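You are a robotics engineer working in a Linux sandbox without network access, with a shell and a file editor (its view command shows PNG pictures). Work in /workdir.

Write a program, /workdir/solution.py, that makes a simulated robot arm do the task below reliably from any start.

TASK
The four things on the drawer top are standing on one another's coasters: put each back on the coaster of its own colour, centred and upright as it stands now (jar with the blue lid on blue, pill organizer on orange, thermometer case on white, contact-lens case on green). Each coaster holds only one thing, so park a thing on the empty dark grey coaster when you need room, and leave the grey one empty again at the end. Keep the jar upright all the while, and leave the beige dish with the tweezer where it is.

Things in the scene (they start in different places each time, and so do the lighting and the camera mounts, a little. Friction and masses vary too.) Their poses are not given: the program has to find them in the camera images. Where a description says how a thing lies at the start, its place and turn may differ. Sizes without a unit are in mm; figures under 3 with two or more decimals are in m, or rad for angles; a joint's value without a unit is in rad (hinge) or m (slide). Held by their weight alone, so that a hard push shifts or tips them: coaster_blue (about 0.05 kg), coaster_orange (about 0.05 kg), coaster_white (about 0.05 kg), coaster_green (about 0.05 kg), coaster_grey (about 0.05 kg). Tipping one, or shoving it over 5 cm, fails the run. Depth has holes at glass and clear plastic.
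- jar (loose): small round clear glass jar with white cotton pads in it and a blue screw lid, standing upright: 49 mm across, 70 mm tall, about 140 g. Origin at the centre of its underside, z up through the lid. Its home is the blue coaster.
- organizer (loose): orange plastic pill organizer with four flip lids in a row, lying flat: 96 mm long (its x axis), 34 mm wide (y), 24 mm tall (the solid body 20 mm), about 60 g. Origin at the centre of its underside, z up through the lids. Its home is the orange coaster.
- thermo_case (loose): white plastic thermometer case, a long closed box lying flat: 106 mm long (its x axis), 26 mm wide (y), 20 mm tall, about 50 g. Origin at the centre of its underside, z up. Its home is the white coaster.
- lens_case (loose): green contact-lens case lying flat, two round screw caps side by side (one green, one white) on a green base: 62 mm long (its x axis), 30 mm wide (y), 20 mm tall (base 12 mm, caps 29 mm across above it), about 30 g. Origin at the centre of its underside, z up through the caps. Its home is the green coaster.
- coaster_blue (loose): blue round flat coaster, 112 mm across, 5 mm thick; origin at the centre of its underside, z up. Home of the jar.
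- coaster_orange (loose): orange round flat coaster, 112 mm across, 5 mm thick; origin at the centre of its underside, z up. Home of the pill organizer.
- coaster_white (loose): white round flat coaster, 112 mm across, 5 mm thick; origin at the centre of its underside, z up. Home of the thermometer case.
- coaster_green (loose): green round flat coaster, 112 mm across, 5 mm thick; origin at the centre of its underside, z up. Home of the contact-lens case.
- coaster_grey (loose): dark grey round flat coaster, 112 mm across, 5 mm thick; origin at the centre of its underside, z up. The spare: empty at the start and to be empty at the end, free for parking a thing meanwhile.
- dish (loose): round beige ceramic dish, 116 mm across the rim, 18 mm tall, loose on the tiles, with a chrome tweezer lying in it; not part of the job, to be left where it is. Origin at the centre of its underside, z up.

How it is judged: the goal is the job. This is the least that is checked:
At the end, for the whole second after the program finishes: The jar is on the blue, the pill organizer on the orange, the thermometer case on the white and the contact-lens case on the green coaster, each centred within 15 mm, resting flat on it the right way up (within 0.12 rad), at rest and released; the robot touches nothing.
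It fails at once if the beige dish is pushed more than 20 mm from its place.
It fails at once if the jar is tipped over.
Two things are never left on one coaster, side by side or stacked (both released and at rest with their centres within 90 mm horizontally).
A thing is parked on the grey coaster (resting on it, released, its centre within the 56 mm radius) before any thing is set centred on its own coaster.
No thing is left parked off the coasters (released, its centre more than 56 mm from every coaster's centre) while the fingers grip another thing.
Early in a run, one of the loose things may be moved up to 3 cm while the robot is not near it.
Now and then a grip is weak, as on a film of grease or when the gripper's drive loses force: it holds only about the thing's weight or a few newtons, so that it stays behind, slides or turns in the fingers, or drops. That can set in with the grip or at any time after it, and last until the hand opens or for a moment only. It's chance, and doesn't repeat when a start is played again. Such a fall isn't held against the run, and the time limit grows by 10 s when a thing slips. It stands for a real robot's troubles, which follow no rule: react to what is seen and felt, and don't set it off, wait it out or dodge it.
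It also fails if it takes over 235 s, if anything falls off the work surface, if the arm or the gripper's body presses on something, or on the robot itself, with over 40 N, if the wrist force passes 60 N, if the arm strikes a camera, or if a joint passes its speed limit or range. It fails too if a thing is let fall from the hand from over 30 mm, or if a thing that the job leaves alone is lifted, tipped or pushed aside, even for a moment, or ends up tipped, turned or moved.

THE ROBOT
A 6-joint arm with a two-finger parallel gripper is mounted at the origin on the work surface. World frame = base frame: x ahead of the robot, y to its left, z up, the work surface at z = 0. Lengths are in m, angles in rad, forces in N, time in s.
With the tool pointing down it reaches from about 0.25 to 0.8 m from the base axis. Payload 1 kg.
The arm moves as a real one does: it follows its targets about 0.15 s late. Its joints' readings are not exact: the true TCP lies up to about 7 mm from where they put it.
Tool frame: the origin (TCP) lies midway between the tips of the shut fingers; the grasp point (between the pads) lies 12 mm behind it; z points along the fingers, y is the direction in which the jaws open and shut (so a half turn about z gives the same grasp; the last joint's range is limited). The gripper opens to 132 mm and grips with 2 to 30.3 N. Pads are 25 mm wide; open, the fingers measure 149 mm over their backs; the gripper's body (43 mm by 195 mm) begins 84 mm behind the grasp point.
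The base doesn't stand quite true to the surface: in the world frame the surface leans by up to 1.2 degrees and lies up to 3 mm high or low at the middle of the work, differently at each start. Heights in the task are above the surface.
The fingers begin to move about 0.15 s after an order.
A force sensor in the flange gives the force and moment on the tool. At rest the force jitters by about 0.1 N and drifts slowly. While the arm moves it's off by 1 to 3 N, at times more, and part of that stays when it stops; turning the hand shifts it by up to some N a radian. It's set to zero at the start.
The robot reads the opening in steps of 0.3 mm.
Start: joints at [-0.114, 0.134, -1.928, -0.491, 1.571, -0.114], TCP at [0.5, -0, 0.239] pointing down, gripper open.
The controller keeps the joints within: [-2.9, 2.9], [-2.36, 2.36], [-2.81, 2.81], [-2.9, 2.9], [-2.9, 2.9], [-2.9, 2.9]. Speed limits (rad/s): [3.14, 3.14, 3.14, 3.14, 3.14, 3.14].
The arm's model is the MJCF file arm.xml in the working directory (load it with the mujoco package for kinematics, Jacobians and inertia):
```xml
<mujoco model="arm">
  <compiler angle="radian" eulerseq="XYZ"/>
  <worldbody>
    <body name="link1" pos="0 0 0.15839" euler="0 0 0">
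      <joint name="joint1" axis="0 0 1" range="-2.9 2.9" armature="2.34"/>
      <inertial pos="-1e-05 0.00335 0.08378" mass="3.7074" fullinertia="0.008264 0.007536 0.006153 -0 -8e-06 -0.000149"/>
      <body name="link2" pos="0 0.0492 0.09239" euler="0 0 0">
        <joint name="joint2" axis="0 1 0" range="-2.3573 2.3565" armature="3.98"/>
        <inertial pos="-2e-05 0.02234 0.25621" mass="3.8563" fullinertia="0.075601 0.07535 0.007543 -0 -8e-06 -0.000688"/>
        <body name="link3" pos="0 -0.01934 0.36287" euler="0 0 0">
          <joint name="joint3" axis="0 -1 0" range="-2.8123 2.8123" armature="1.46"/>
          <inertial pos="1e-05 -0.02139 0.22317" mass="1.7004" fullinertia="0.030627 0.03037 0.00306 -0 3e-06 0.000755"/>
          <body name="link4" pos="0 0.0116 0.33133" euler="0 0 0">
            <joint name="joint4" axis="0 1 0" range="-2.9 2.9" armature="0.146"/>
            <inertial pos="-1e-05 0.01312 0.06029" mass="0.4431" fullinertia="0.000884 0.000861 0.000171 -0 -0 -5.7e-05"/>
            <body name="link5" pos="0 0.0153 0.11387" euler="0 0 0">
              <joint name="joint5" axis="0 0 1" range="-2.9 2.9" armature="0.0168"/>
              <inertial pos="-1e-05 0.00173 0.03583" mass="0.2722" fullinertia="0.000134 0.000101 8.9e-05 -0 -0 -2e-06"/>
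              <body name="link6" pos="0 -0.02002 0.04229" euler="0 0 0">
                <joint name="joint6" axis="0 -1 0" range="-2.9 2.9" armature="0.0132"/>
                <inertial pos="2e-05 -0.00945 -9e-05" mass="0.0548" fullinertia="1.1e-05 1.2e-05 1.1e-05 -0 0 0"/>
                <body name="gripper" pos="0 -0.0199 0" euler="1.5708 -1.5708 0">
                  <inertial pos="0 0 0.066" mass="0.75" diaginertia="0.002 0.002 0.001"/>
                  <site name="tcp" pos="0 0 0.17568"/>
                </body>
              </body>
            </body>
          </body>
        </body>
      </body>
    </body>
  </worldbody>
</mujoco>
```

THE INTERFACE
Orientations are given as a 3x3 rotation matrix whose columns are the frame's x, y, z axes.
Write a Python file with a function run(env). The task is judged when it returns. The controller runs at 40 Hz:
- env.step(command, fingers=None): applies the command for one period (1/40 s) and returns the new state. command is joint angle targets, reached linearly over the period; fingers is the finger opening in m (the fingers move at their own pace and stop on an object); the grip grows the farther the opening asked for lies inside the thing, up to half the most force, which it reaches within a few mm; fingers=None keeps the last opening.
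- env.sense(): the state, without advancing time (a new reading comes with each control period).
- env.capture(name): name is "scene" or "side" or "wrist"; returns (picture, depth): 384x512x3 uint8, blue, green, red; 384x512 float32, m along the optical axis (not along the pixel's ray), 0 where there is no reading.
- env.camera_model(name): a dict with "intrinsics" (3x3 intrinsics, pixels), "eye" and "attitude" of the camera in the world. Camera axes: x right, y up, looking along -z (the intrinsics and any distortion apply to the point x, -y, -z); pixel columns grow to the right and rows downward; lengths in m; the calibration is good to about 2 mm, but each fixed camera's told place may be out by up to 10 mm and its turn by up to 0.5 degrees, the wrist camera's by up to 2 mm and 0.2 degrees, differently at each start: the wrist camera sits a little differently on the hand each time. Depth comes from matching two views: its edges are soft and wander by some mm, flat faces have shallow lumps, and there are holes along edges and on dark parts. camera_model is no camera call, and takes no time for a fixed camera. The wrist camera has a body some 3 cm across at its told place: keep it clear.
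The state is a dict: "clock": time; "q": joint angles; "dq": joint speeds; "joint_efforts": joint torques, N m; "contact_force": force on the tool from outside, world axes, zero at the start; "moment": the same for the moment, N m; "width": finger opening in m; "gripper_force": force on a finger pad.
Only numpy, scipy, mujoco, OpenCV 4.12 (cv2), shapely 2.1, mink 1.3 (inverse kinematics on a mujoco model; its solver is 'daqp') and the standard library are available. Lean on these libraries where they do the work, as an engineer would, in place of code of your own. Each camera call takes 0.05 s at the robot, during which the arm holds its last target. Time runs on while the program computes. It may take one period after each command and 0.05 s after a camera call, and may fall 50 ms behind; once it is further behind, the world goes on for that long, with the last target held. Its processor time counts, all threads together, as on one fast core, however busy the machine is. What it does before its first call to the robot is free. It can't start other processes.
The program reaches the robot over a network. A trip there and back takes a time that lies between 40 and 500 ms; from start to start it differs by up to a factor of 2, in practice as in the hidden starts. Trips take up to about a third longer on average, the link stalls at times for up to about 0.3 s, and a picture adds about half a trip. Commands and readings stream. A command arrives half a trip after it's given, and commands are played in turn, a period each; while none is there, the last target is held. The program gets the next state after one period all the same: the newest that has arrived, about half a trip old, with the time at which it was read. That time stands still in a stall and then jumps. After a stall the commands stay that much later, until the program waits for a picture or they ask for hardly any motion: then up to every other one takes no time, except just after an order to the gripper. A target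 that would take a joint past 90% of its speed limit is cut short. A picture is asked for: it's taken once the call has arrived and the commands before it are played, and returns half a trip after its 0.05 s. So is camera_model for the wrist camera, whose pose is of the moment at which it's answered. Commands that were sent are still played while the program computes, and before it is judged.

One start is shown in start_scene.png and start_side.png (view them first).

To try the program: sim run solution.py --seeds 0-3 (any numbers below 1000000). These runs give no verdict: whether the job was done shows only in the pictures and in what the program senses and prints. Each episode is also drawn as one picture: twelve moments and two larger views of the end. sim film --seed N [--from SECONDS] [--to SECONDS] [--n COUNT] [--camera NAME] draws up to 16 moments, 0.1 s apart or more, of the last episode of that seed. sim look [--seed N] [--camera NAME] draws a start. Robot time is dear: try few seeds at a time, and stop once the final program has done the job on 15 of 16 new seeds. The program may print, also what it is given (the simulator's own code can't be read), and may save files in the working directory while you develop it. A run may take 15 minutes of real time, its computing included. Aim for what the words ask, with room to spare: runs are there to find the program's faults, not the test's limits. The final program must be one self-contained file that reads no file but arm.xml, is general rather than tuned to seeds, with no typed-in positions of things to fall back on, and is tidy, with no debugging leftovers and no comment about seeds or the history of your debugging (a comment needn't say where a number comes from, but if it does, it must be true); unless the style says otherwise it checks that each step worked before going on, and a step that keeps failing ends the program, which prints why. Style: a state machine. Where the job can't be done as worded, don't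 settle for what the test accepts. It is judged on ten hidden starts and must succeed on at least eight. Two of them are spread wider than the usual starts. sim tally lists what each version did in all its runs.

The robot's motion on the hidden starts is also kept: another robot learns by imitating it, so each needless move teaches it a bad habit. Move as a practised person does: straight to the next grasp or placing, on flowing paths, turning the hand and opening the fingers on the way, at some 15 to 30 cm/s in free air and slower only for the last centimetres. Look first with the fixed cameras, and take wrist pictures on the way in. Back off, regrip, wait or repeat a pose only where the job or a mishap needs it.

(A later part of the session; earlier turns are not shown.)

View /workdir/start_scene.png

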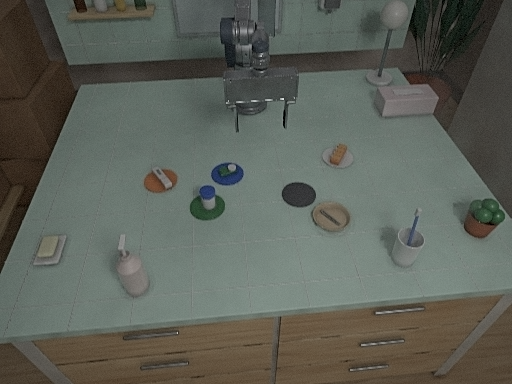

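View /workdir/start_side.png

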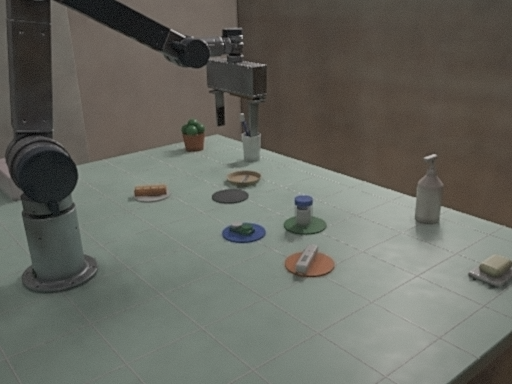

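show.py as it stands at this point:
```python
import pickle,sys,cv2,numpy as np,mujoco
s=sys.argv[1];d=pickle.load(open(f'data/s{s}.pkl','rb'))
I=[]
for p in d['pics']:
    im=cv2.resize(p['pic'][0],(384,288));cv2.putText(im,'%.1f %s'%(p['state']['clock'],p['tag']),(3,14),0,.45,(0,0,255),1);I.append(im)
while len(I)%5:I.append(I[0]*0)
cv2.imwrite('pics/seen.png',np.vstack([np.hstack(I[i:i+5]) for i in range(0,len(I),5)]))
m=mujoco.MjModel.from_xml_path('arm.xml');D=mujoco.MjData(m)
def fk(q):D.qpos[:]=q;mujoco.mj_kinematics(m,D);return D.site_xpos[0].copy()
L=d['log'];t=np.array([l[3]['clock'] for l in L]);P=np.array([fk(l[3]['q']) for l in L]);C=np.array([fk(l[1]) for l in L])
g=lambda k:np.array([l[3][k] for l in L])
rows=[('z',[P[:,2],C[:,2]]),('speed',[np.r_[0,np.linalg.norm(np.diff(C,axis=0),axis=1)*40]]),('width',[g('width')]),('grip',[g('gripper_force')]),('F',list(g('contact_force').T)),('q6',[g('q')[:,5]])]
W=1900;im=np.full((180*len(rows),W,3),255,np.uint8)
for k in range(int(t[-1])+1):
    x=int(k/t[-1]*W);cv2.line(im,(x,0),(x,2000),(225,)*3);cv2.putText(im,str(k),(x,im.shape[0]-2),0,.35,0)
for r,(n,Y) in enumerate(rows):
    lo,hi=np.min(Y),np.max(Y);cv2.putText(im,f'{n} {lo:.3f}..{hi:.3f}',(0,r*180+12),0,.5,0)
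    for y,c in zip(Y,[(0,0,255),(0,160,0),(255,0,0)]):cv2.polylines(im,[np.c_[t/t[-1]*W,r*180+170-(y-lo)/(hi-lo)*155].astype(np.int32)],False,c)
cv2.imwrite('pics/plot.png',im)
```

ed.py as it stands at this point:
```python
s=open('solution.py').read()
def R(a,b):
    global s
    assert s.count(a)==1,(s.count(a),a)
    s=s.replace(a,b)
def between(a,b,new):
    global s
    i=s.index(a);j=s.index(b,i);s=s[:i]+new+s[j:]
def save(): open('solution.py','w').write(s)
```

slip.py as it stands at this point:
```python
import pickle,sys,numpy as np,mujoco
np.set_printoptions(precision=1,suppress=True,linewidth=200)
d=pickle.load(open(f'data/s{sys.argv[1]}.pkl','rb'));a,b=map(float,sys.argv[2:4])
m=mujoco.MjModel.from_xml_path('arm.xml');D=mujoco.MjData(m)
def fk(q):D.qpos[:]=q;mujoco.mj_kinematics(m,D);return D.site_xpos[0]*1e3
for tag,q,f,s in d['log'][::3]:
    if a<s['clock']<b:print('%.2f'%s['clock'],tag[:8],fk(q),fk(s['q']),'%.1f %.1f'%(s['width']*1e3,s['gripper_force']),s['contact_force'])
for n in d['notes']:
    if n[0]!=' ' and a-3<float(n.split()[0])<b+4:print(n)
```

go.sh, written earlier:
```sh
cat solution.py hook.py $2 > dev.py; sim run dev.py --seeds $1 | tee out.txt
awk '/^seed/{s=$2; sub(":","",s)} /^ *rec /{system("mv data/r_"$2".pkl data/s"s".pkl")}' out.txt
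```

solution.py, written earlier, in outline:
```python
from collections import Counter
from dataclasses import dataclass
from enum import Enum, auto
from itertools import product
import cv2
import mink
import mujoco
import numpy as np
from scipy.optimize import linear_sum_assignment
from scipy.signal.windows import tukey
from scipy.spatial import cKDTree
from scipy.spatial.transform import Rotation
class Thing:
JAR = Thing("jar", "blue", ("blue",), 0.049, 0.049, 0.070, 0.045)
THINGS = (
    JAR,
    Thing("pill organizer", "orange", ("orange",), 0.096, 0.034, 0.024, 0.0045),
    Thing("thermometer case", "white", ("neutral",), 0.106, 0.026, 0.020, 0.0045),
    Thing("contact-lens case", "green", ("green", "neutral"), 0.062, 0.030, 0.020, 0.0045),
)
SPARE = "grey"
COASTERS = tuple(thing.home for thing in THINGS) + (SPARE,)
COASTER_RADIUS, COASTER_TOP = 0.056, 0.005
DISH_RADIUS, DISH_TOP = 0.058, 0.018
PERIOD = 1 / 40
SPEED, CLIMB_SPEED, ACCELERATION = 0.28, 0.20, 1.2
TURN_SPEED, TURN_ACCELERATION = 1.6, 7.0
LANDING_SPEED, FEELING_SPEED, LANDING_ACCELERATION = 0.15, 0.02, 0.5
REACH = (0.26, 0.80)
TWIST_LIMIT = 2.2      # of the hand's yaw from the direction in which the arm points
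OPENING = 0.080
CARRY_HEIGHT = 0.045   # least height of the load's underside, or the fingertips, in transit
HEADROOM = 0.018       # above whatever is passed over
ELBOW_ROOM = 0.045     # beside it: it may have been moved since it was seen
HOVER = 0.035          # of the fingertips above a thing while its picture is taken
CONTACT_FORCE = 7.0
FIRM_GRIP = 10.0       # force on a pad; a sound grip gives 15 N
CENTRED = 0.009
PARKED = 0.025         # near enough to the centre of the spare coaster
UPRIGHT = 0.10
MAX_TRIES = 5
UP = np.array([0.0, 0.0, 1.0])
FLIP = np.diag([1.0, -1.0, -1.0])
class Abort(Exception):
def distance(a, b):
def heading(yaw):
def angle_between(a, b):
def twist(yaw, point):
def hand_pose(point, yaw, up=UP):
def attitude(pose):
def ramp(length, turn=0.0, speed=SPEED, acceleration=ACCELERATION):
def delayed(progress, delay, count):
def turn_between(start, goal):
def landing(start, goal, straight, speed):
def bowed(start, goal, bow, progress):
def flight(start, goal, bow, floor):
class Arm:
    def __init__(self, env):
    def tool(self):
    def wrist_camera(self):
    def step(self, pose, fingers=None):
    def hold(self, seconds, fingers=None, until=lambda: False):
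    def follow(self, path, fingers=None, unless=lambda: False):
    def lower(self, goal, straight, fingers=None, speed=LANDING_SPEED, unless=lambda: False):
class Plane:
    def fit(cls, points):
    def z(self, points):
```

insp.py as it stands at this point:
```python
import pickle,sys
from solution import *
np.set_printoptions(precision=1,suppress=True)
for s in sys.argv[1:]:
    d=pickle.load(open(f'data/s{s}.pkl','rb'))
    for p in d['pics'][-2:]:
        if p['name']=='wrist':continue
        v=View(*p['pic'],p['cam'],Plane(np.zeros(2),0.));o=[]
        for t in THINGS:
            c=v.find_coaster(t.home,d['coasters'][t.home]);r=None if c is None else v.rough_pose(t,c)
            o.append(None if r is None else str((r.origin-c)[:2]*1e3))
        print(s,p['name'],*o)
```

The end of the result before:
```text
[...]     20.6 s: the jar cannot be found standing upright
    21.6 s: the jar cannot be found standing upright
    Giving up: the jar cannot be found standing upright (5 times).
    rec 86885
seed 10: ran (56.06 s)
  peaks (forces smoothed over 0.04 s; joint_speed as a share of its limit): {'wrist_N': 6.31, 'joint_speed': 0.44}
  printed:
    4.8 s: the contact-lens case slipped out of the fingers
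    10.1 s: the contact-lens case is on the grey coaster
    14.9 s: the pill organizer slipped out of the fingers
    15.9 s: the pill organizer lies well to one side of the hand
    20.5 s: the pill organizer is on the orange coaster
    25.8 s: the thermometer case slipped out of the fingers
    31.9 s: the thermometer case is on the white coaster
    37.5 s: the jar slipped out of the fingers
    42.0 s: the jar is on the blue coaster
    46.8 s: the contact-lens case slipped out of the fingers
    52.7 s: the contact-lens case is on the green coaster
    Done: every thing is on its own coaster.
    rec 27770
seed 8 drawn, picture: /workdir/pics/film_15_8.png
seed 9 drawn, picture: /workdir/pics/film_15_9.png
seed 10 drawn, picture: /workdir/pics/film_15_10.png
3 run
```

```bash
cd /workdir; python show.py 9; cp pics/seen.png pics/seen9.png; python show.py 8; python -c "
import pickle
for i in (8,): print('\n'.join(pickle.load(open(f'data/s{i}.pkl','rb'))['notes']))"; sim film --seed 9 --from 14.3 --to 15.5 --n 12 --camera side
```

View /workdir/pics/seen.png

View /workdir/pics/seen9.png

```text
2.6 approach:contact-lens case:grey at [ 526.4 -106.6    9.5] h=5.0 tool=[-0.8 -3.6 52.8] tilt=0.002 True
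      coaster orange [ 540.  -113.     9.7] moved [ 0.  -1.  14.2]
7.0 approach:contact-lens case:grey at [ 471.4 -134.4   13.5] h=9.5 tool=[ 0.4 12.1 52.3] tilt=0.124 True
11.0 approach:contact-lens case:grey at [ 471.9 -135.8   15.8] h=9.4 tool=[-2.5  0.2 46.6] tilt=0.139 True
15.1 approach:contact-lens case:grey at [ 473.3 -136.    16. ] h=9.5 tool=[-1.3  3.2 47.9] tilt=0.110 True
19.2 approach:contact-lens case:grey at [ 474.6 -136.1   16.9] h=9.4 tool=[-2.   2.8 47. ] tilt=0.117 True
23.2 approach:contact-lens case:grey at [ 476.  -136.    16.2] h=9.4 tool=[-1.7  2.6 49.1] tilt=0.105 False
24.3 search:contact-lens case:grey at [ 472.5 -134.8   14.4] h=9.4 tool=[ 41.5  -2.9 112.1] tilt=0.132 False
25.3 search:contact-lens case:grey at [ 473.3 -134.9   14.1] h=9.4 tool=[ 39.5   1.2 150.6] tilt=0.115 False
26.4 search:contact-lens case:grey at [ 473.2 -133.9   14.4] h=9.3 tool=[ 41.    0.5 189.9] tilt=0.126 True
28.0 approach:contact-lens case:grey at [ 474.5 -134.3   12.5] h=9.5 tool=[ 0.7 -0.1 54.8] tilt=0.119 True
picture: /workdir/pics/part_0_9.png
```

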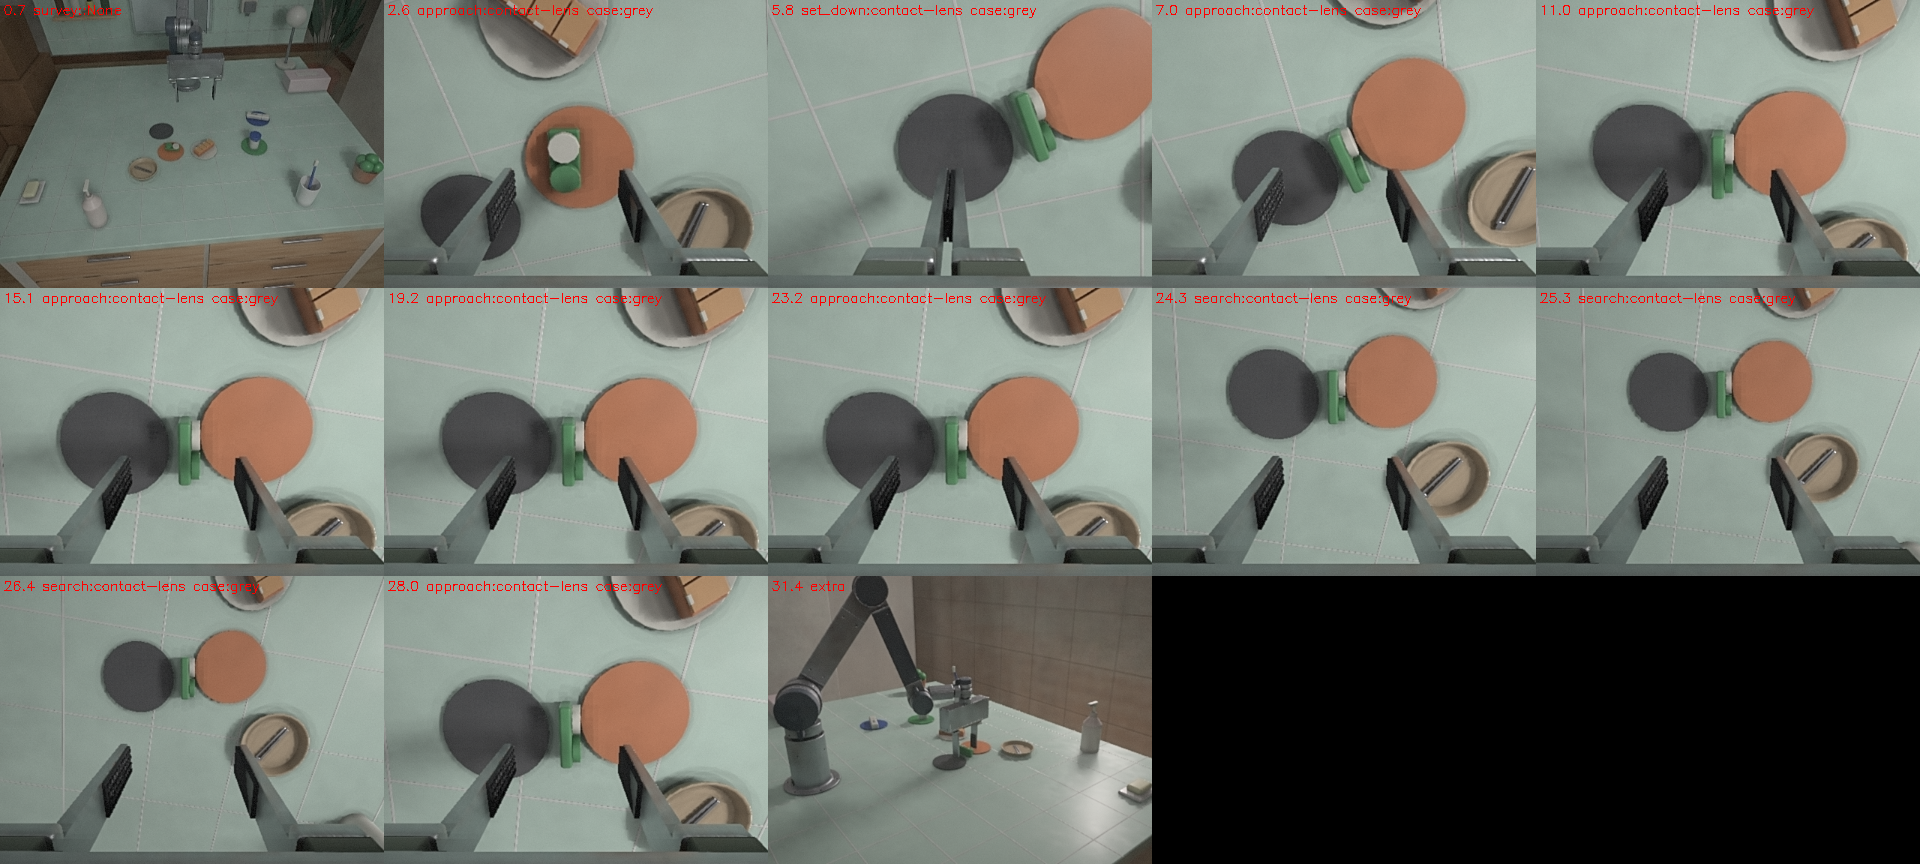

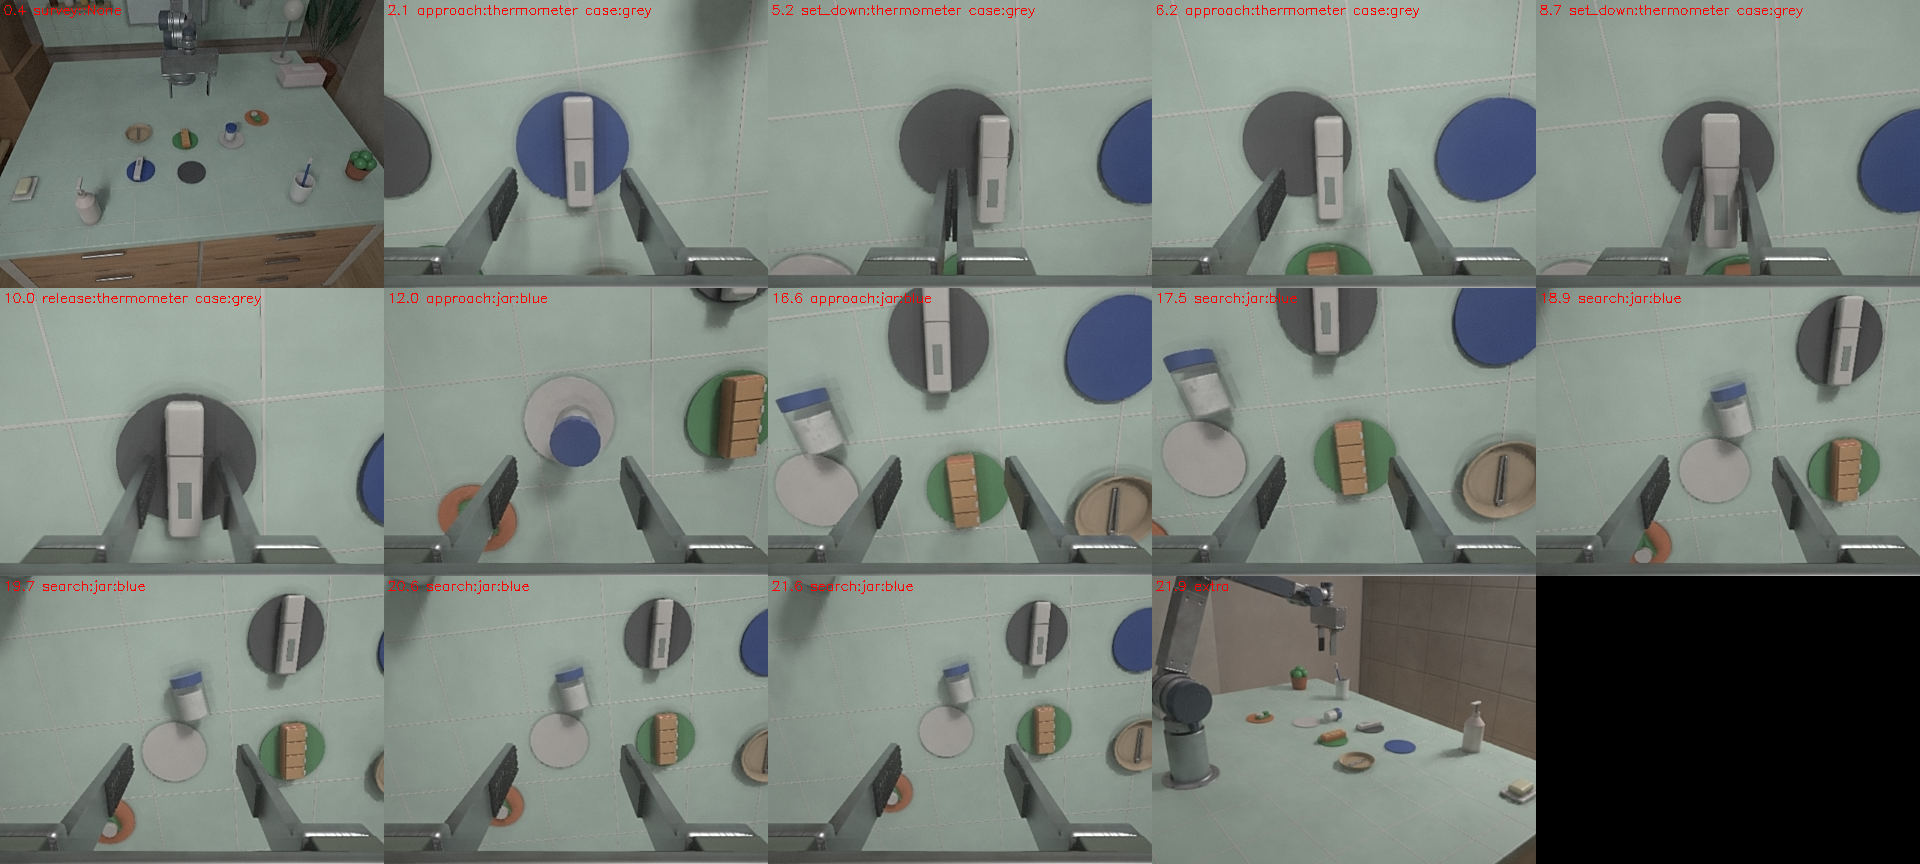

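```bash
cd /workdir; python - <<'E'
import pickle,re
for i in range(11):
    d=pickle.load(open(f'data/s{i}.pkl','rb'));print(i,[re.search(r'h=(\S+)',n)[1] for n in d['notes'] if 'set_down' in n and 'h=' in n])
E
cat > e3.py <<'E'
from ed import *
R("CARRY_HEIGHT = 0.045","CARRY_HEIGHT = 0.036")
R("HEADROOM = 0.018","HEADROOM = 0.016")
R("least - HEADROOM * 0.6","least - HEADROOM * 0.4")
R('''        if not gripped():
            self.let_go()
''','''        if not gripped():
            on_its_side = self.firm() and abs(arm.state["width"] - thing.height) < 0.002
            self.let_go()
            if on_its_side:
                raise Abort(f"the {thing.name} has rolled onto its side, and this program cannot right it")
''')
save()
E
python e3.py
cat > fault2.py <<'E'

_step=Rec.step
def step(s,q,f=None):
    c=s.__dict__.setdefault('c',Counter()); st=_step(s,q,f)
    if s.tag.startswith('carry') and ('jar' in s.tag or 'grey' in s.tag):
        c[s.tag]+=1
        if c[s.tag]==8: st=dict(st,gripper_force=3.)
    return st
Rec.step=step
_mc=Job.measure_coaster
def mc(self,colour):
    c=_mc(self,colour)
    if c is not None and colour==self.target=='white' and not self.revisited: c=c+[0.012,0.012,0]
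    return c
Job.measure_coaster=mc
_li=Layout.__init__
def li(self,v):
    _li(self,v); g=np.random.default_rng(1)
    for p in self.poses.values(): p.origin=p.origin+0.03*heading(g.uniform(0,7))
    self.coasters['grey']=self.coasters['grey']+[0.03,0,0]
Layout.__init__=li
E
bash go.sh 11-12 fault2.py; bash go.sh 13-18
```

```text
0 ['47.3', '44.3', '45.8', '45.0', '39.3']
1 ['46.6', '46.0', '44.1', '47.8', '43.7', '46.9']
2 ['43.9', '42.5', '49.0', '41.4', '47.7', '48.0']
3 ['44.5', '46.6', '46.9', '42.1', '46.3']
4 ['46.2', '44.6', '47.0', '42.0', '43.4']
5 ['45.6', '44.8', '43.7', '43.3', '48.1']
6 ['43.1', '45.3', '44.6', '46.0', '46.6']
7 ['47.4', '43.0', '47.9', '44.1', '44.4', '49.6']
8 []
9 ['47.9']
10 ['43.8', '48.2', '43.2', '41.3', '41.7']
seed 11: ran (68.08 s, 0.06 s of it while the program computed)
  peaks (forces smoothed over 0.04 s; joint_speed as a share of its limit): {'wrist_N': 9.0, 'joint_speed': 0.57}
  printed:
    5.7 s: the grip on the contact-lens case weakened
    11.0 s: the contact-lens case is on the grey coaster
    17.0 s: the grip on the jar weakened
    23.1 s: the jar is on the blue coaster
    30.0 s: the contact-lens case is on the green coaster
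    35.1 s: the grip on the pill organizer weakened
    40.9 s: the pill organizer is on the grey coaster
    49.1 s: the thermometer case is on the white coaster
    56.3 s: the pill organizer is on the orange coaster
    57.7 s: the thermometer case needs a closer look
    64.6 s: the thermometer case is on the white coaster
    Done: every thing is on its own coaster.
    rec 82639
seed 12: ran (55.66 s, 0.09 s of it while the program computed)
  peaks (forces smoothed over 0.04 s; joint_speed as a share of its limit): {'wrist_N': 5.72, 'joint_speed': 0.63}
  printed:
    6.2 s: the grip on the thermometer case weakened
    11.8 s: the thermometer case is on the grey coaster
    17.6 s: the grip on the jar weakened
    23.9 s: the jar is on the blue coaster
    30.4 s: the contact-lens case is on the green coaster
    37.3 s: the pill organizer is on the orange coaster
    44.1 s: the thermometer case is on the white coaster
    45.5 s: the thermometer case needs a closer look
    51.8 s: the thermometer case is on the white coaster
    Done: every thing is on its own coaster.
    rec 99567
seed 11 drawn, picture: /workdir/pics/film_17_11.png
seed 12 drawn, picture: /workdir/pics/film_17_12.png
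2 run
seed 13: ran (54.27 s, 0.06 s of it while the program computed)
  peaks (forces smoothed over 0.04 s; joint_speed as a share of its limit): {'wrist_N': 4.67, 'joint_speed': 0.52}
  printed:
    7.2 s: the contact-lens case is on the grey coaster
    11.3 s: the pill organizer slipped out of the fingers
    19.3 s: the pill organizer is on the orange coaster
    26.4 s: the contact-lens case is on the green coaster
    33.6 s: the thermometer case is on the grey coaster
    42.1 s: the jar is on the blue coaster
    50.8 s: the thermometer case is on the white coaster
    Done: every thing is on its own coaster.
    rec 78845
seed 14: ran (52.77 s, 0.08 s of it while the program computed)
  peaks (forces smoothed over 0.04 s; joint_speed as a share of its limit): {'wrist_N': 4.35, 'joint_speed': 0.44}
  printed:
    6.8 s: the thermometer case is on the grey coaster
    16.3 s: the jar is on the blue coaster
    24.9 s: the thermometer case is on the white coaster
    33.0 s: the contact-lens case is on the grey coaster
    40.5 s: the pill organizer is on the orange coaster
    49.0 s: the contact-lens case is on the green coaster
    Done: every thing is on its own coaster.
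    rec 84676
seed 15: ran (47.44 s, 0.07 s of it while the program computed)
  peaks (forces smoothed over 0.04 s; joint_speed as a share of its limit): {'wrist_N': 6.13, 'joint_speed': 0.61}
  printed:
    7.3 s: the thermometer case is on the grey coaster
    14.8 s: the jar is on the blue coaster
    22.2 s: the thermometer case is on the white coaster
    28.2 s: the pill organizer is on the grey coaster
    36.9 s: the contact-lens case is on the green coaster
    43.8 s: the pill organizer is on the orange coaster
    Done: every thing is on its own coaster.
    rec 23834
seed 16: ran (48.2 s, 0.05 s of it while the program computed)
  peaks (forces smoothed over 0.04 s; joint_speed as a share of its limit): {'wrist_N': 6.69, 'joint_speed': 0.29}
  printed:
    7.1 s: the thermometer case is on the grey coaster
    14.1 s: the jar is on the blue coaster
    22.0 s: the thermometer case is on the white coaster
    29.4 s: the pill organizer is on the grey coaster
    36.6 s: the contact-lens case is on the green coaster
    44.4 s: the pill organizer is on the orange coaster
    Done: every thing is on its own coaster.
    rec 56964
seed 17: ran (39.89 s)
  peaks (forces smoothed over 0.04 s; joint_speed as a share of its limit): {'wrist_N': 3.01, 'joint_speed': 0.55}
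  printed:
    7.2 s: the contact-lens case is on the grey coaster
    13.7 s: the pill organizer is on the orange coaster
    20.6 s: the thermometer case is on the white coaster
    28.9 s: the jar is on the blue coaster
    36.5 s: the contact-lens case is on the green coaster
    Done: every thing is on its own coaster.
    rec 25933
seed 18: ran (39.75 s)
  peaks (forces smoothed over 0.04 s; joint_speed as a share of its limit): {'wrist_N': 4.32, 'joint_speed': 0.33}
  printed:
    7.0 s: the pill organizer is on the grey coaster
    12.9 s: the contact-lens case is on the green coaster
    21.9 s: the jar is on the blue coaster
    28.9 s: the thermometer case is on the white coaster
    36.4 s: the pill organizer is on the orange coaster
    Done: every thing is on its own coaster.
    rec 50386
seed 13 drawn, picture: /workdir/pics/film_23_13.png
seed 14 drawn, picture: /workdir/pics/film_23_14.png
seed 15 drawn, picture: /workdir/pics/film_23_15.png
seed 16 drawn, picture: /workdir/pics/film_23_16.png
seed 17 drawn, picture: /workdir/pics/film_23_17.png
seed 18 drawn, picture: /workdir/pics/film_23_18.png
6 run
```

```bash
cd /workdir; python slip.py 13 10.2 11.6; python show.py 13; python insp.py 13 14 15 16 17 18 | grep scene; cat > paths.py <<'E'
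import pickle,sys
from solution import *
m=mujoco.MjModel.from_xml_path('arm.xml');D=mujoco.MjData(m)
def fk(q):D.qpos[:]=q;mujoco.mj_kinematics(m,D);return D.site_xpos[0].copy()
px=lambda p:np.stack([(0.5-p[...,1])*600,(0.85-p[...,0])*600],-1).astype(np.int32)
I=[]
for s in range(13,19):
    d=pickle.load(open(f'data/s{s}.pkl','rb'));im=np.full((400,600,3),255,np.uint8)
    for k,c in d['coasters'].items():cv2.circle(im,px(c).tolist(),34,(99,99,99));cv2.putText(im,k,px(c).tolist(),0,.5,0)
    for l in d['log']:cv2.circle(im,px(fk(l[1])).tolist(),1,(0,0,255) if l[0][:5]=='carry' else (255,0,0))
    I.append(im);print(s,[round(1e3*distance(d['poses'][t.name],d['coasters'][t.home]),1).item() for t in THINGS])
cv2.imwrite('pics/paths.png',np.vstack([np.hstack(I[:3]),np.hstack(I[3:])]))
# margins of the detectors
md=View.match_disc;S={}
def w(self,e,near,span,*a):
    c,s=md(self,e,near,span,*a);S.setdefault((cur,span),[]).append(s);return c,s
View.match_disc=w
mr=cv2.minAreaRect;M={}
def w2(p):r=mr(p);M.setdefault(cur2,[]).append(sorted(r[1]));return r
cv2.minAreaRect=w2
for s in list(range(8))+list(range(11,19)):
    d=pickle.load(open(f'data/s{s}.pkl','rb'))
    for p in d['pics']:
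        cur=p['tag'].split(':')[0]
        if 'surf' not in p:continue
        v=View(*p['pic'],p['cam'],Plane(*p['surf']))
        if cur=='survey':Layout(v)
        if cur in('set_down','release','approach'):
            t=fk(p['state']['q']);v.blank_hand(t,D.site_xmat[0].reshape(3,3),p['state']['width']);_,n,c=p['tag'].split(':')
            if cur!='approach':v.find_coaster(c,d['coasters'][c])
            cur2=(n,cur);v.find_thing([x for x in THINGS if x.name==n][0],t,0.04)
for k,v in S.items():print(k,np.sort(v)[:4].round(2))
for k in sorted(M):print(k,(np.min(M[k],0)*1e3).round(1),(np.median(M[k],0)*1e3).round(1),(np.max(M[k],0)*1e3).round(1))
E
python paths.py; cat solution.py | sed -n '/^class Job/,$p'; awk 'length>120' solution.py
```

View /workdir/pics/paths.png

View /workdir/pics/plot.png

```text
10.23 grasp:pi [399.8 326.9  18.2] [399.5 326.7  18.5] 61.3 0.0 [3.1 3.7 0.2]
10.30 grasp:pi [399.8 326.9  18.2] [399.5 326.7  18.5] 45.9 0.0 [2.8 3.7 0.1]
10.38 carry:pi [399.8 326.9  18.2] [399.6 326.8  18.5] 33.9 15.1 [2.6 3.5 1.6]
10.45 carry:pi [399.8 326.9  21.4] [399.6 326.8  18.5] 33.9 15.2 [1.9 3.  3.8]
10.53 carry:pi [399.8 326.9  30.3] [399.6 326.8  18.5] 33.9 15.2 [1.5 2.9 5. ]
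10.61 carry:pi [399.9 326.5  40.9] [399.5 326.7  18.2] 33.9 3.1 [3.1 3.1 1. ]
10.68 carry:pi [400.1 324.6  46.7] [399.4 326.7  18. ] 33.9 2.1 [3.3 3.  0.4]
10.77 carry:pi [400.4 322.4  48.6] [398.5 326.   18. ] 33.9 2.1 [ 3.4  3.9 -2.2]
10.84 put_back [400.4 321.6  48.9] [398.  325.7  23.6] 33.9 2.1 [ 3.2  3.4 -1.6]
10.88 put_back [400.4 321.6  48.9] [398.5 326.   29.2] 33.9 2.1 [ 2.2  3.7 -0.1]
11.32 approach [400.  322.3  49.6] [400.5 321.6  48.2] 0.6 0.0 [2.9 3.8 0.1]
11.39 approach [398.3 325.   54.9] [400.5 321.5  48.2] 0.6 0.0 [ 3.2  3.7 -0.3]
11.47 approach [397.9 325.7  64.2] [400.5 321.6  48.5] 0.6 0.0 [2.6 4.  0.5]
11.55 approach [397.9 325.7  71.4] [400.6 321.6  48.8] 0.6 0.0 [2.2 3.6 0. ]
7.2 release:contact-lens case:grey at [608.3 351.5  13.8] h=4.9 tool=[-1.6  2.   3.2] tilt=0.002 True
9.0 approach:pill organizer:orange at [399.7 326.9  13.7] h=3.8 tool=[ 5.5  3.5 61.1] tilt=0.014 True
12.1 approach:pill organizer:orange at [396.9 323.5  14. ] h=3.8 tool=[ 0.8  1.7 59.3] tilt=0.007 True
13 scene [ 3.1 -1.7] [ 1.5 -3.4] [ 2. -5.] [-0.3  2.1]
14 scene [ 0.6 -1.9] [-2.1 -2.2] [3.6 5. ] [-0.4 -0.8]
15 scene [-5.7 -1.8] [-1.6 -2.8] [1.8 4.4] [0.1 2.1]
16 scene [-3.  0.] [ 3.  -1.8] [3.1 0.5] [-0.7 -0.6]
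17 scene [-3.5  0.5] [-1.2  3.7] [1.5 3. ] [-1.3 -6.4]
18 scene [-1.8 -2.1] [-4.2  6.7] [ 3.  -5.8] [-3.9 -4.4]
13 [2.1, 4.1, 2.8, 2.8]
14 [2.8, 0.3, 3.7, 2.8]
15 [2.1, 2.3, 1.2, 2.6]
16 [0.7, 2.7, 3.9, 3.8]
17 [1.9, 0.5, 0.8, 1.2]
18 [1.8, 2.7, 2.6, 0.4]
('survey', 0.6) [0.3  0.32 0.32 0.32]
('set_down', 0.06) [0.51 0.51 0.52 0.53]
('release', 0.06) [0.5  0.5  0.53 0.53]
('contact-lens case', 'approach') [27.  59.4] [28.1 61.2] [29.2 63. ]
('contact-lens case', 'release') [ 8.5 20.8] [28.4 62.3] [29.5 64.2]
('contact-lens case', 'set_down') [27.  60.4] [29.3 61.5] [33.3 62.4]
('jar', 'approach') [45.5 46.8] [46.5 48.1] [47.2 49.6]
('jar', 'release') [ 5.7 30.8] [47.  49.7] [48.7 64. ]
('jar', 'set_down') [44.2 48. ] [44.3 50.4] [44.4 51.1]
('pill organizer', 'approach') [31.5 89.1] [32.6 91.4] [33.7 93. ]
('pill organizer', 'release') [ 4.3 20.8] [33.2 91.8] [33.8 95.8]
('pill organizer', 'set_down') [32.  90.2] [33.  92.4] [36.4 95.8]
('thermometer case', 'approach') [ 5.4 13.9] [ 25.8 106.5] [ 26.5 108.3]
('thermometer case', 'release') [ 6.9 20.8] [15.7 27.7] [ 27.2 109.1]
('thermometer case', 'set_down') [ 25.2 105.5] [ 28.1 107.2] [ 32.6 109.1]
class Job:
    """Each state is a method that acts, checks the outcome and returns the next state."""

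    def __init__(self, env):
        self.env = env
        self.arm = Arm(env)
        self.rest = self.arm.pose
        self.failures = Counter()
        self.revisited = set()  # things for which the wrist camera has had the last word
        self.layout = None
        self.view = None        # the newest wrist view
        self.thing = None       # the thing being moved
        self.target = None      # the colour of the coaster it is going to
        self.grasp_pose = None  # the hand pose in which it was gripped
        self.held_at = None     # where the hand last felt it

    def run(self):
        state = State.SURVEY
        while state is not State.DONE:
            state = getattr(self, state.name.lower())()

    def retry(self, state, reason):
        """Go to this state, unless the same thing has gone wrong too often."""
        print(f"{self.arm.state['clock']:.1f} s: {reason}")
        self.failures[reason] += 1
        if self.failures[reason] >= MAX_TRIES:
            raise Abort(f"{reason} ({MAX_TRIES} times)")
        return state

    def fixed_view(self, name):
        return View(*self.env.capture(name), self.env.camera_model(name), Plane(np.zeros(2), 0.0))

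    def look(self):
        """Take a wrist picture once the arm has caught up with its target."""
        arm, layout = self.arm, self.layout
        arm.hold(0.125)
        picture, depth = self.env.capture("wrist")
        arm.state = self.env.sense()
        self.view = View(picture, depth, arm.wrist_camera(), layout.surface)
        self.view.blank_hand(*arm.tool(), arm.state["width"])
        layout.surface = layout.surface.through(self.view.plane.above(arm.pose, 0.0))
        return self.view

    def fly(self, point, height, yaw):
        """Take the empty hand to this height over a point, opening it on the way."""
        goal = hand_pose(self.layout.surface.above(point, height), yaw)
        self.arm.follow(self.layout.route(self.arm.pose, goal), OPENING)

    def lost(self):
        """Whether the fingers have shut past the thing; notes the place while they have not."""
        if self.arm.state["width"] < 0.6 * self.thing.width:
            return True
        self.held_at = self.arm.tool()[0]
        return False

    def firm(self):
        return self.arm.state["gripper_force"] > FIRM_GRIP

    def let_go(self):
        """Open the fingers until they are clear of the thing."""
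        arm = self.arm
        if not arm.hold(3.0, OPENING, until=lambda: arm.state["width"] > OPENING - 0.015):
            raise Abort("the fingers do not open")

    def slipped(self):
        self.layout.poses[self.thing] = Sighting(self.held_at, self.arm.pose[3], UP)
        return self.retry(State.APPROACH, f"the {self.thing.name} slipped out of the fingers")

    def measure_coaster(self, colour):
        """Update a coaster's place from the newest wrist view; returns it, or None if unseen."""
        coaster = self.view.find_coaster(colour, self.layout.coasters[colour])
        if coaster is not None:
            self.layout.coasters[colour] = coaster
        return coaster

    def seated(self, seen):
        """Whether the newest wrist view shows the thing flat and centred on its target."""
        coaster = self.measure_coaster(self.target)
        return (coaster is not None and distance(seen.origin, coaster) < (PARKED if self.target == SPARE else CENTRED)
                and abs(seen.origin[2] - coaster[2]) < 0.004 and angle_between(seen.up, self.view.plane.normal) < UPRIGHT)

    def delivered(self):
        self.layout.seats[self.thing] = self.target
        print(f"{self.arm.state['clock']:.1f} s: the {self.thing.name} is on the {self.target} coaster")
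        return State.CHOOSE

    def survey(self):
        """Find the coasters, the dish and what stands where; the side camera is the second choice."""
        camera = ("scene", "side")[self.failures.total() % 2]
        try:
            self.layout = Layout(self.fixed_view(camera))
        except LookupError as error:
            return self.retry(State.SURVEY, str(error))
        return State.CHOOSE

    def choose(self):
        """Take the first move of the plan with the least travel."""
        plan = self.layout.best_plan(self.arm.pose[:3])
        if not plan:
            return State.INSPECT
        self.thing, _, self.target = plan[0]
        return State.APPROACH

    def approach(self):
        """Go to just above the thing and measure its pose."""
        thing, layout, present = self.thing, self.layout, self.arm.pose[3]
        expected = layout.poses[thing]
        yaw = layout.easiest_yaw(expected.origin, grasp_yaws(thing, expected, present), present)
        self.fly(expected.origin, COASTER_TOP + thing.height + HOVER, yaw)
        seen = self.look().find_thing(thing, expected.origin, 0.09)
        if seen is None:
            return self.retry(State.SEARCH, f"the {thing.name} is not where it was expected")
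        layout.poses[thing] = seen
        if not seen.whole:
            return self.retry(State.SEARCH, f"the top of the {thing.name} is not fully in view")
        if distance(seen.origin, layout.coasters[self.target]) < COASTER_RADIUS and self.seated(seen):
            return self.delivered()
        if distance(seen.origin, expected.origin) > ELBOW_ROOM:
            return self.retry(State.APPROACH, f"the {thing.name} lies well to one side of the hand")
        if distance(seen.origin, layout.coasters[layout.seats[thing]]) < COASTER_RADIUS:
            self.measure_coaster(layout.seats[thing])
        return State.GRASP

    def search(self):
        """Look for the thing from higher up, and higher still after each miss."""
        thing, layout = self.thing, self.layout
        reason = f"the {thing.name} cannot be found standing upright"
        near = layout.poses[thing].origin
        self.fly(near - 0.04 * heading(self.arm.pose[3]), 0.12 + 0.04 * self.failures[reason], self.arm.pose[3])
        seen = self.look().find_thing(thing, near, 0.25)
        if seen is not None:
            layout.poses[thing] = seen
        if seen is None or not seen.whole:
            return self.retry(State.SEARCH, reason)
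        return State.APPROACH

    def plan_grasp(self):
        """The hand pose and opening that best avoid whatever lies close by, and whether they clear it."""
        thing, view, present = self.thing, self.view, self.arm.pose[3]
        seen = self.layout.poses[thing]
        middle = seen.origin + seen.up * (thing.tip_height + 0.006) - 0.006 * UP
        middle[2] = max(middle[2], view.plane.z(middle) + COASTER_TOP + 0.003)
        solid = view.valid & ~view.fringe & view.around(middle, 0.09) & (view.points[..., 2] > middle[2])
        offsets = view.points[solid][::3] - middle

        def in_the_way(yaw, shift, opening):
            along = np.abs(offsets @ heading(yaw) - shift)
            across = np.abs(offsets @ heading(yaw + np.pi / 2))
            swept = (along < 0.016) & (across > thing.width / 2 + 0.007) & (across < opening / 2 + 0.013)
            return max(0, np.count_nonzero(swept) - 5)

        def cost(option):
            yaw, shift, opening = option
            return (0.1 * in_the_way(*option) + abs(yaw - present) + self.layout.awkwardness(middle, yaw)
                    + 40 * abs(shift) - 5 * opening)

        shifts = [0.0] if thing is JAR else thing.length * np.array([0, 0.12, -0.12, 0.24, -0.24])
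        openings = (OPENING, thing.width + 0.022, thing.width + 0.012)
        yaw, shift, opening = min(product(grasp_yaws(thing, seen, present), shifts, openings), key=cost)
        goal = hand_pose(middle + shift * heading(yaw), yaw, view.plane.normal)
        return goal, opening, not in_the_way(yaw, shift, opening)

    def grasp(self):
        """Lower the fingers round the thing and shut them; check their width and force."""
        thing, arm = self.thing, self.arm
        goal, opening, clear = self.plan_grasp()
        straight = thing.height - thing.tip_height + 0.005
        if arm.lower(goal, straight, opening, LANDING_SPEED if clear else FEELING_SPEED) > 0.007:
            return self.retry(State.APPROACH, f"the fingers met something on the way to the {thing.name}")

        def gripped():
            return self.firm() and abs(arm.state["width"] - thing.width) < 0.004

        arm.hold(1.5, 0.0, until=lambda: gripped() or self.lost())
        if not gripped():
            on_its_side = self.firm() and abs(arm.state["width"] - thing.height) < 0.002
            self.let_go()
            if on_its_side:
                raise Abort(f"the {thing.name} has rolled onto its side, and this program cannot right it")
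            return self.retry(State.APPROACH, f"no firm grip on the {thing.name}")
        self.grasp_pose, self.held_at = arm.pose, arm.pose[:3]
        return State.CARRY

    def carry(self):
        """Lift the thing and take it to just above its target, feeling for it all the way."""
        thing, arm, layout = self.thing, self.arm, self.layout
        coaster = layout.coasters[self.target]
        yaw = layout.easiest_yaw(coaster, any_yaws(arm.pose[3]), arm.pose[3])
        goal = hand_pose(layout.surface.above(coaster, CARRY_HEIGHT + thing.tip_height), yaw, self.view.plane.normal)

        def failing():
            return self.lost() or (not self.firm() and distance(arm.pose, self.grasp_pose) < 0.03)

        if arm.follow(layout.route(arm.pose, goal, thing), unless=failing):
            return State.SET_DOWN
        return self.slipped() if self.lost() else State.PUT_BACK

    def put_back(self):
        """The grip weakened in the lift: if the thing came along, return it for a fresh grip."""
        self.look()
        if not self.lost():
            self.arm.lower(self.grasp_pose, 0.02, unless=self.lost)
        if self.lost():
            return self.slipped()
        self.let_go()
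        return self.retry(State.APPROACH, f"the grip on the {self.thing.name} weakened")

    def set_down(self):
        """See where the coaster is and how the thing sits in the fingers, and bring them together."""
        thing, arm, layout = self.thing, self.arm, self.layout
        view = self.look()
        if self.lost():
            return self.slipped()
        coaster = self.measure_coaster(self.target)
        if coaster is None:
            elsewhere = self.fixed_view("scene").find_disc(self.target, COASTER_RADIUS, COASTER_TOP)
            if elsewhere is not None:
                layout.coasters[self.target] = elsewhere
            return self.retry(State.CARRY, f"the {self.target} coaster is not under the hand")

        tcp, axes = arm.tool()
        held = view.find_thing(thing, tcp, 0.04)
        if held is None or not held.whole:
            held = Sighting(tcp + thing.tip_height * axes[:, 2], arm.pose[3], -axes[:, 2], whole=False)
        # The hand leans to undo any turn of the thing between the pads.
        pitch = np.arctan2(held.up @ axes[:, 0], -held.up @ axes[:, 2])
        lean = np.clip(pitch, -0.5, 0.5) if abs(pitch) > 0.05 else 0.0
        up = Rotation.from_rotvec(lean * axes[:, 1]).apply(view.plane.normal)
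        goal = hand_pose(coaster, arm.pose[3], up)
        goal[:3] -= attitude(goal) @ axes.T @ (held.origin - tcp)
        goal[2] = max(goal[2], coaster[2] + 0.002 + 0.0125 * abs(np.sin(lean)))
        arm.lower(goal, 0.012, speed=LANDING_SPEED if held.whole else FEELING_SPEED, unless=self.lost)
        if self.lost():
            return self.slipped()
        layout.poses[thing] = Sighting(coaster, arm.pose[3], UP)
        return State.RELEASE

    def release(self):
        """Open the fingers and check that the thing stands as it should."""
        thing, arm, layout = self.thing, self.arm, self.layout
        arm.hold(0.125, OPENING)
        seen = self.look().find_thing(thing, arm.pose, 0.04)
        self.let_go()
        if seen is not None:
            layout.poses[thing] = seen
        if seen is None or not seen.whole or not self.seated(seen):
            return self.retry(State.APPROACH, f"the {thing.name} does not sit right on the {self.target} coaster")
        return self.delivered()

    def inspect(self):
        """Withdraw from the scene camera's line of sight and check that nothing has shifted since."""
        layout, pose = self.layout, self.arm.pose
        self.fly(np.array([min(pose[0], self.rest[0]), pose[1]]), self.rest[2], pose[3])
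        view = self.fixed_view("scene")
        for thing in THINGS:
            coaster = view.find_coaster(thing.home, layout.coasters[thing.home])
            seen = None if coaster is None else view.rough_pose(thing, coaster)
            if (seen is None or distance(seen.origin, coaster) > 0.011) and thing not in self.revisited:
                self.revisited.add(thing)
                self.thing, self.target = thing, thing.home
                return self.retry(State.APPROACH, f"the {thing.name} needs a closer look")
        return State.DONE


def run(env):
    cv2.setNumThreads(1)
    try:
        Job(env).run()
        print("Done: every thing is on its own coaster.")
    except Abort as reason:
        print(f"Giving up: {reason}.")
                and abs(seen.origin[2] - coaster[2]) < 0.004 and angle_between(seen.up, self.view.plane.normal) < UPRIGHT)
```

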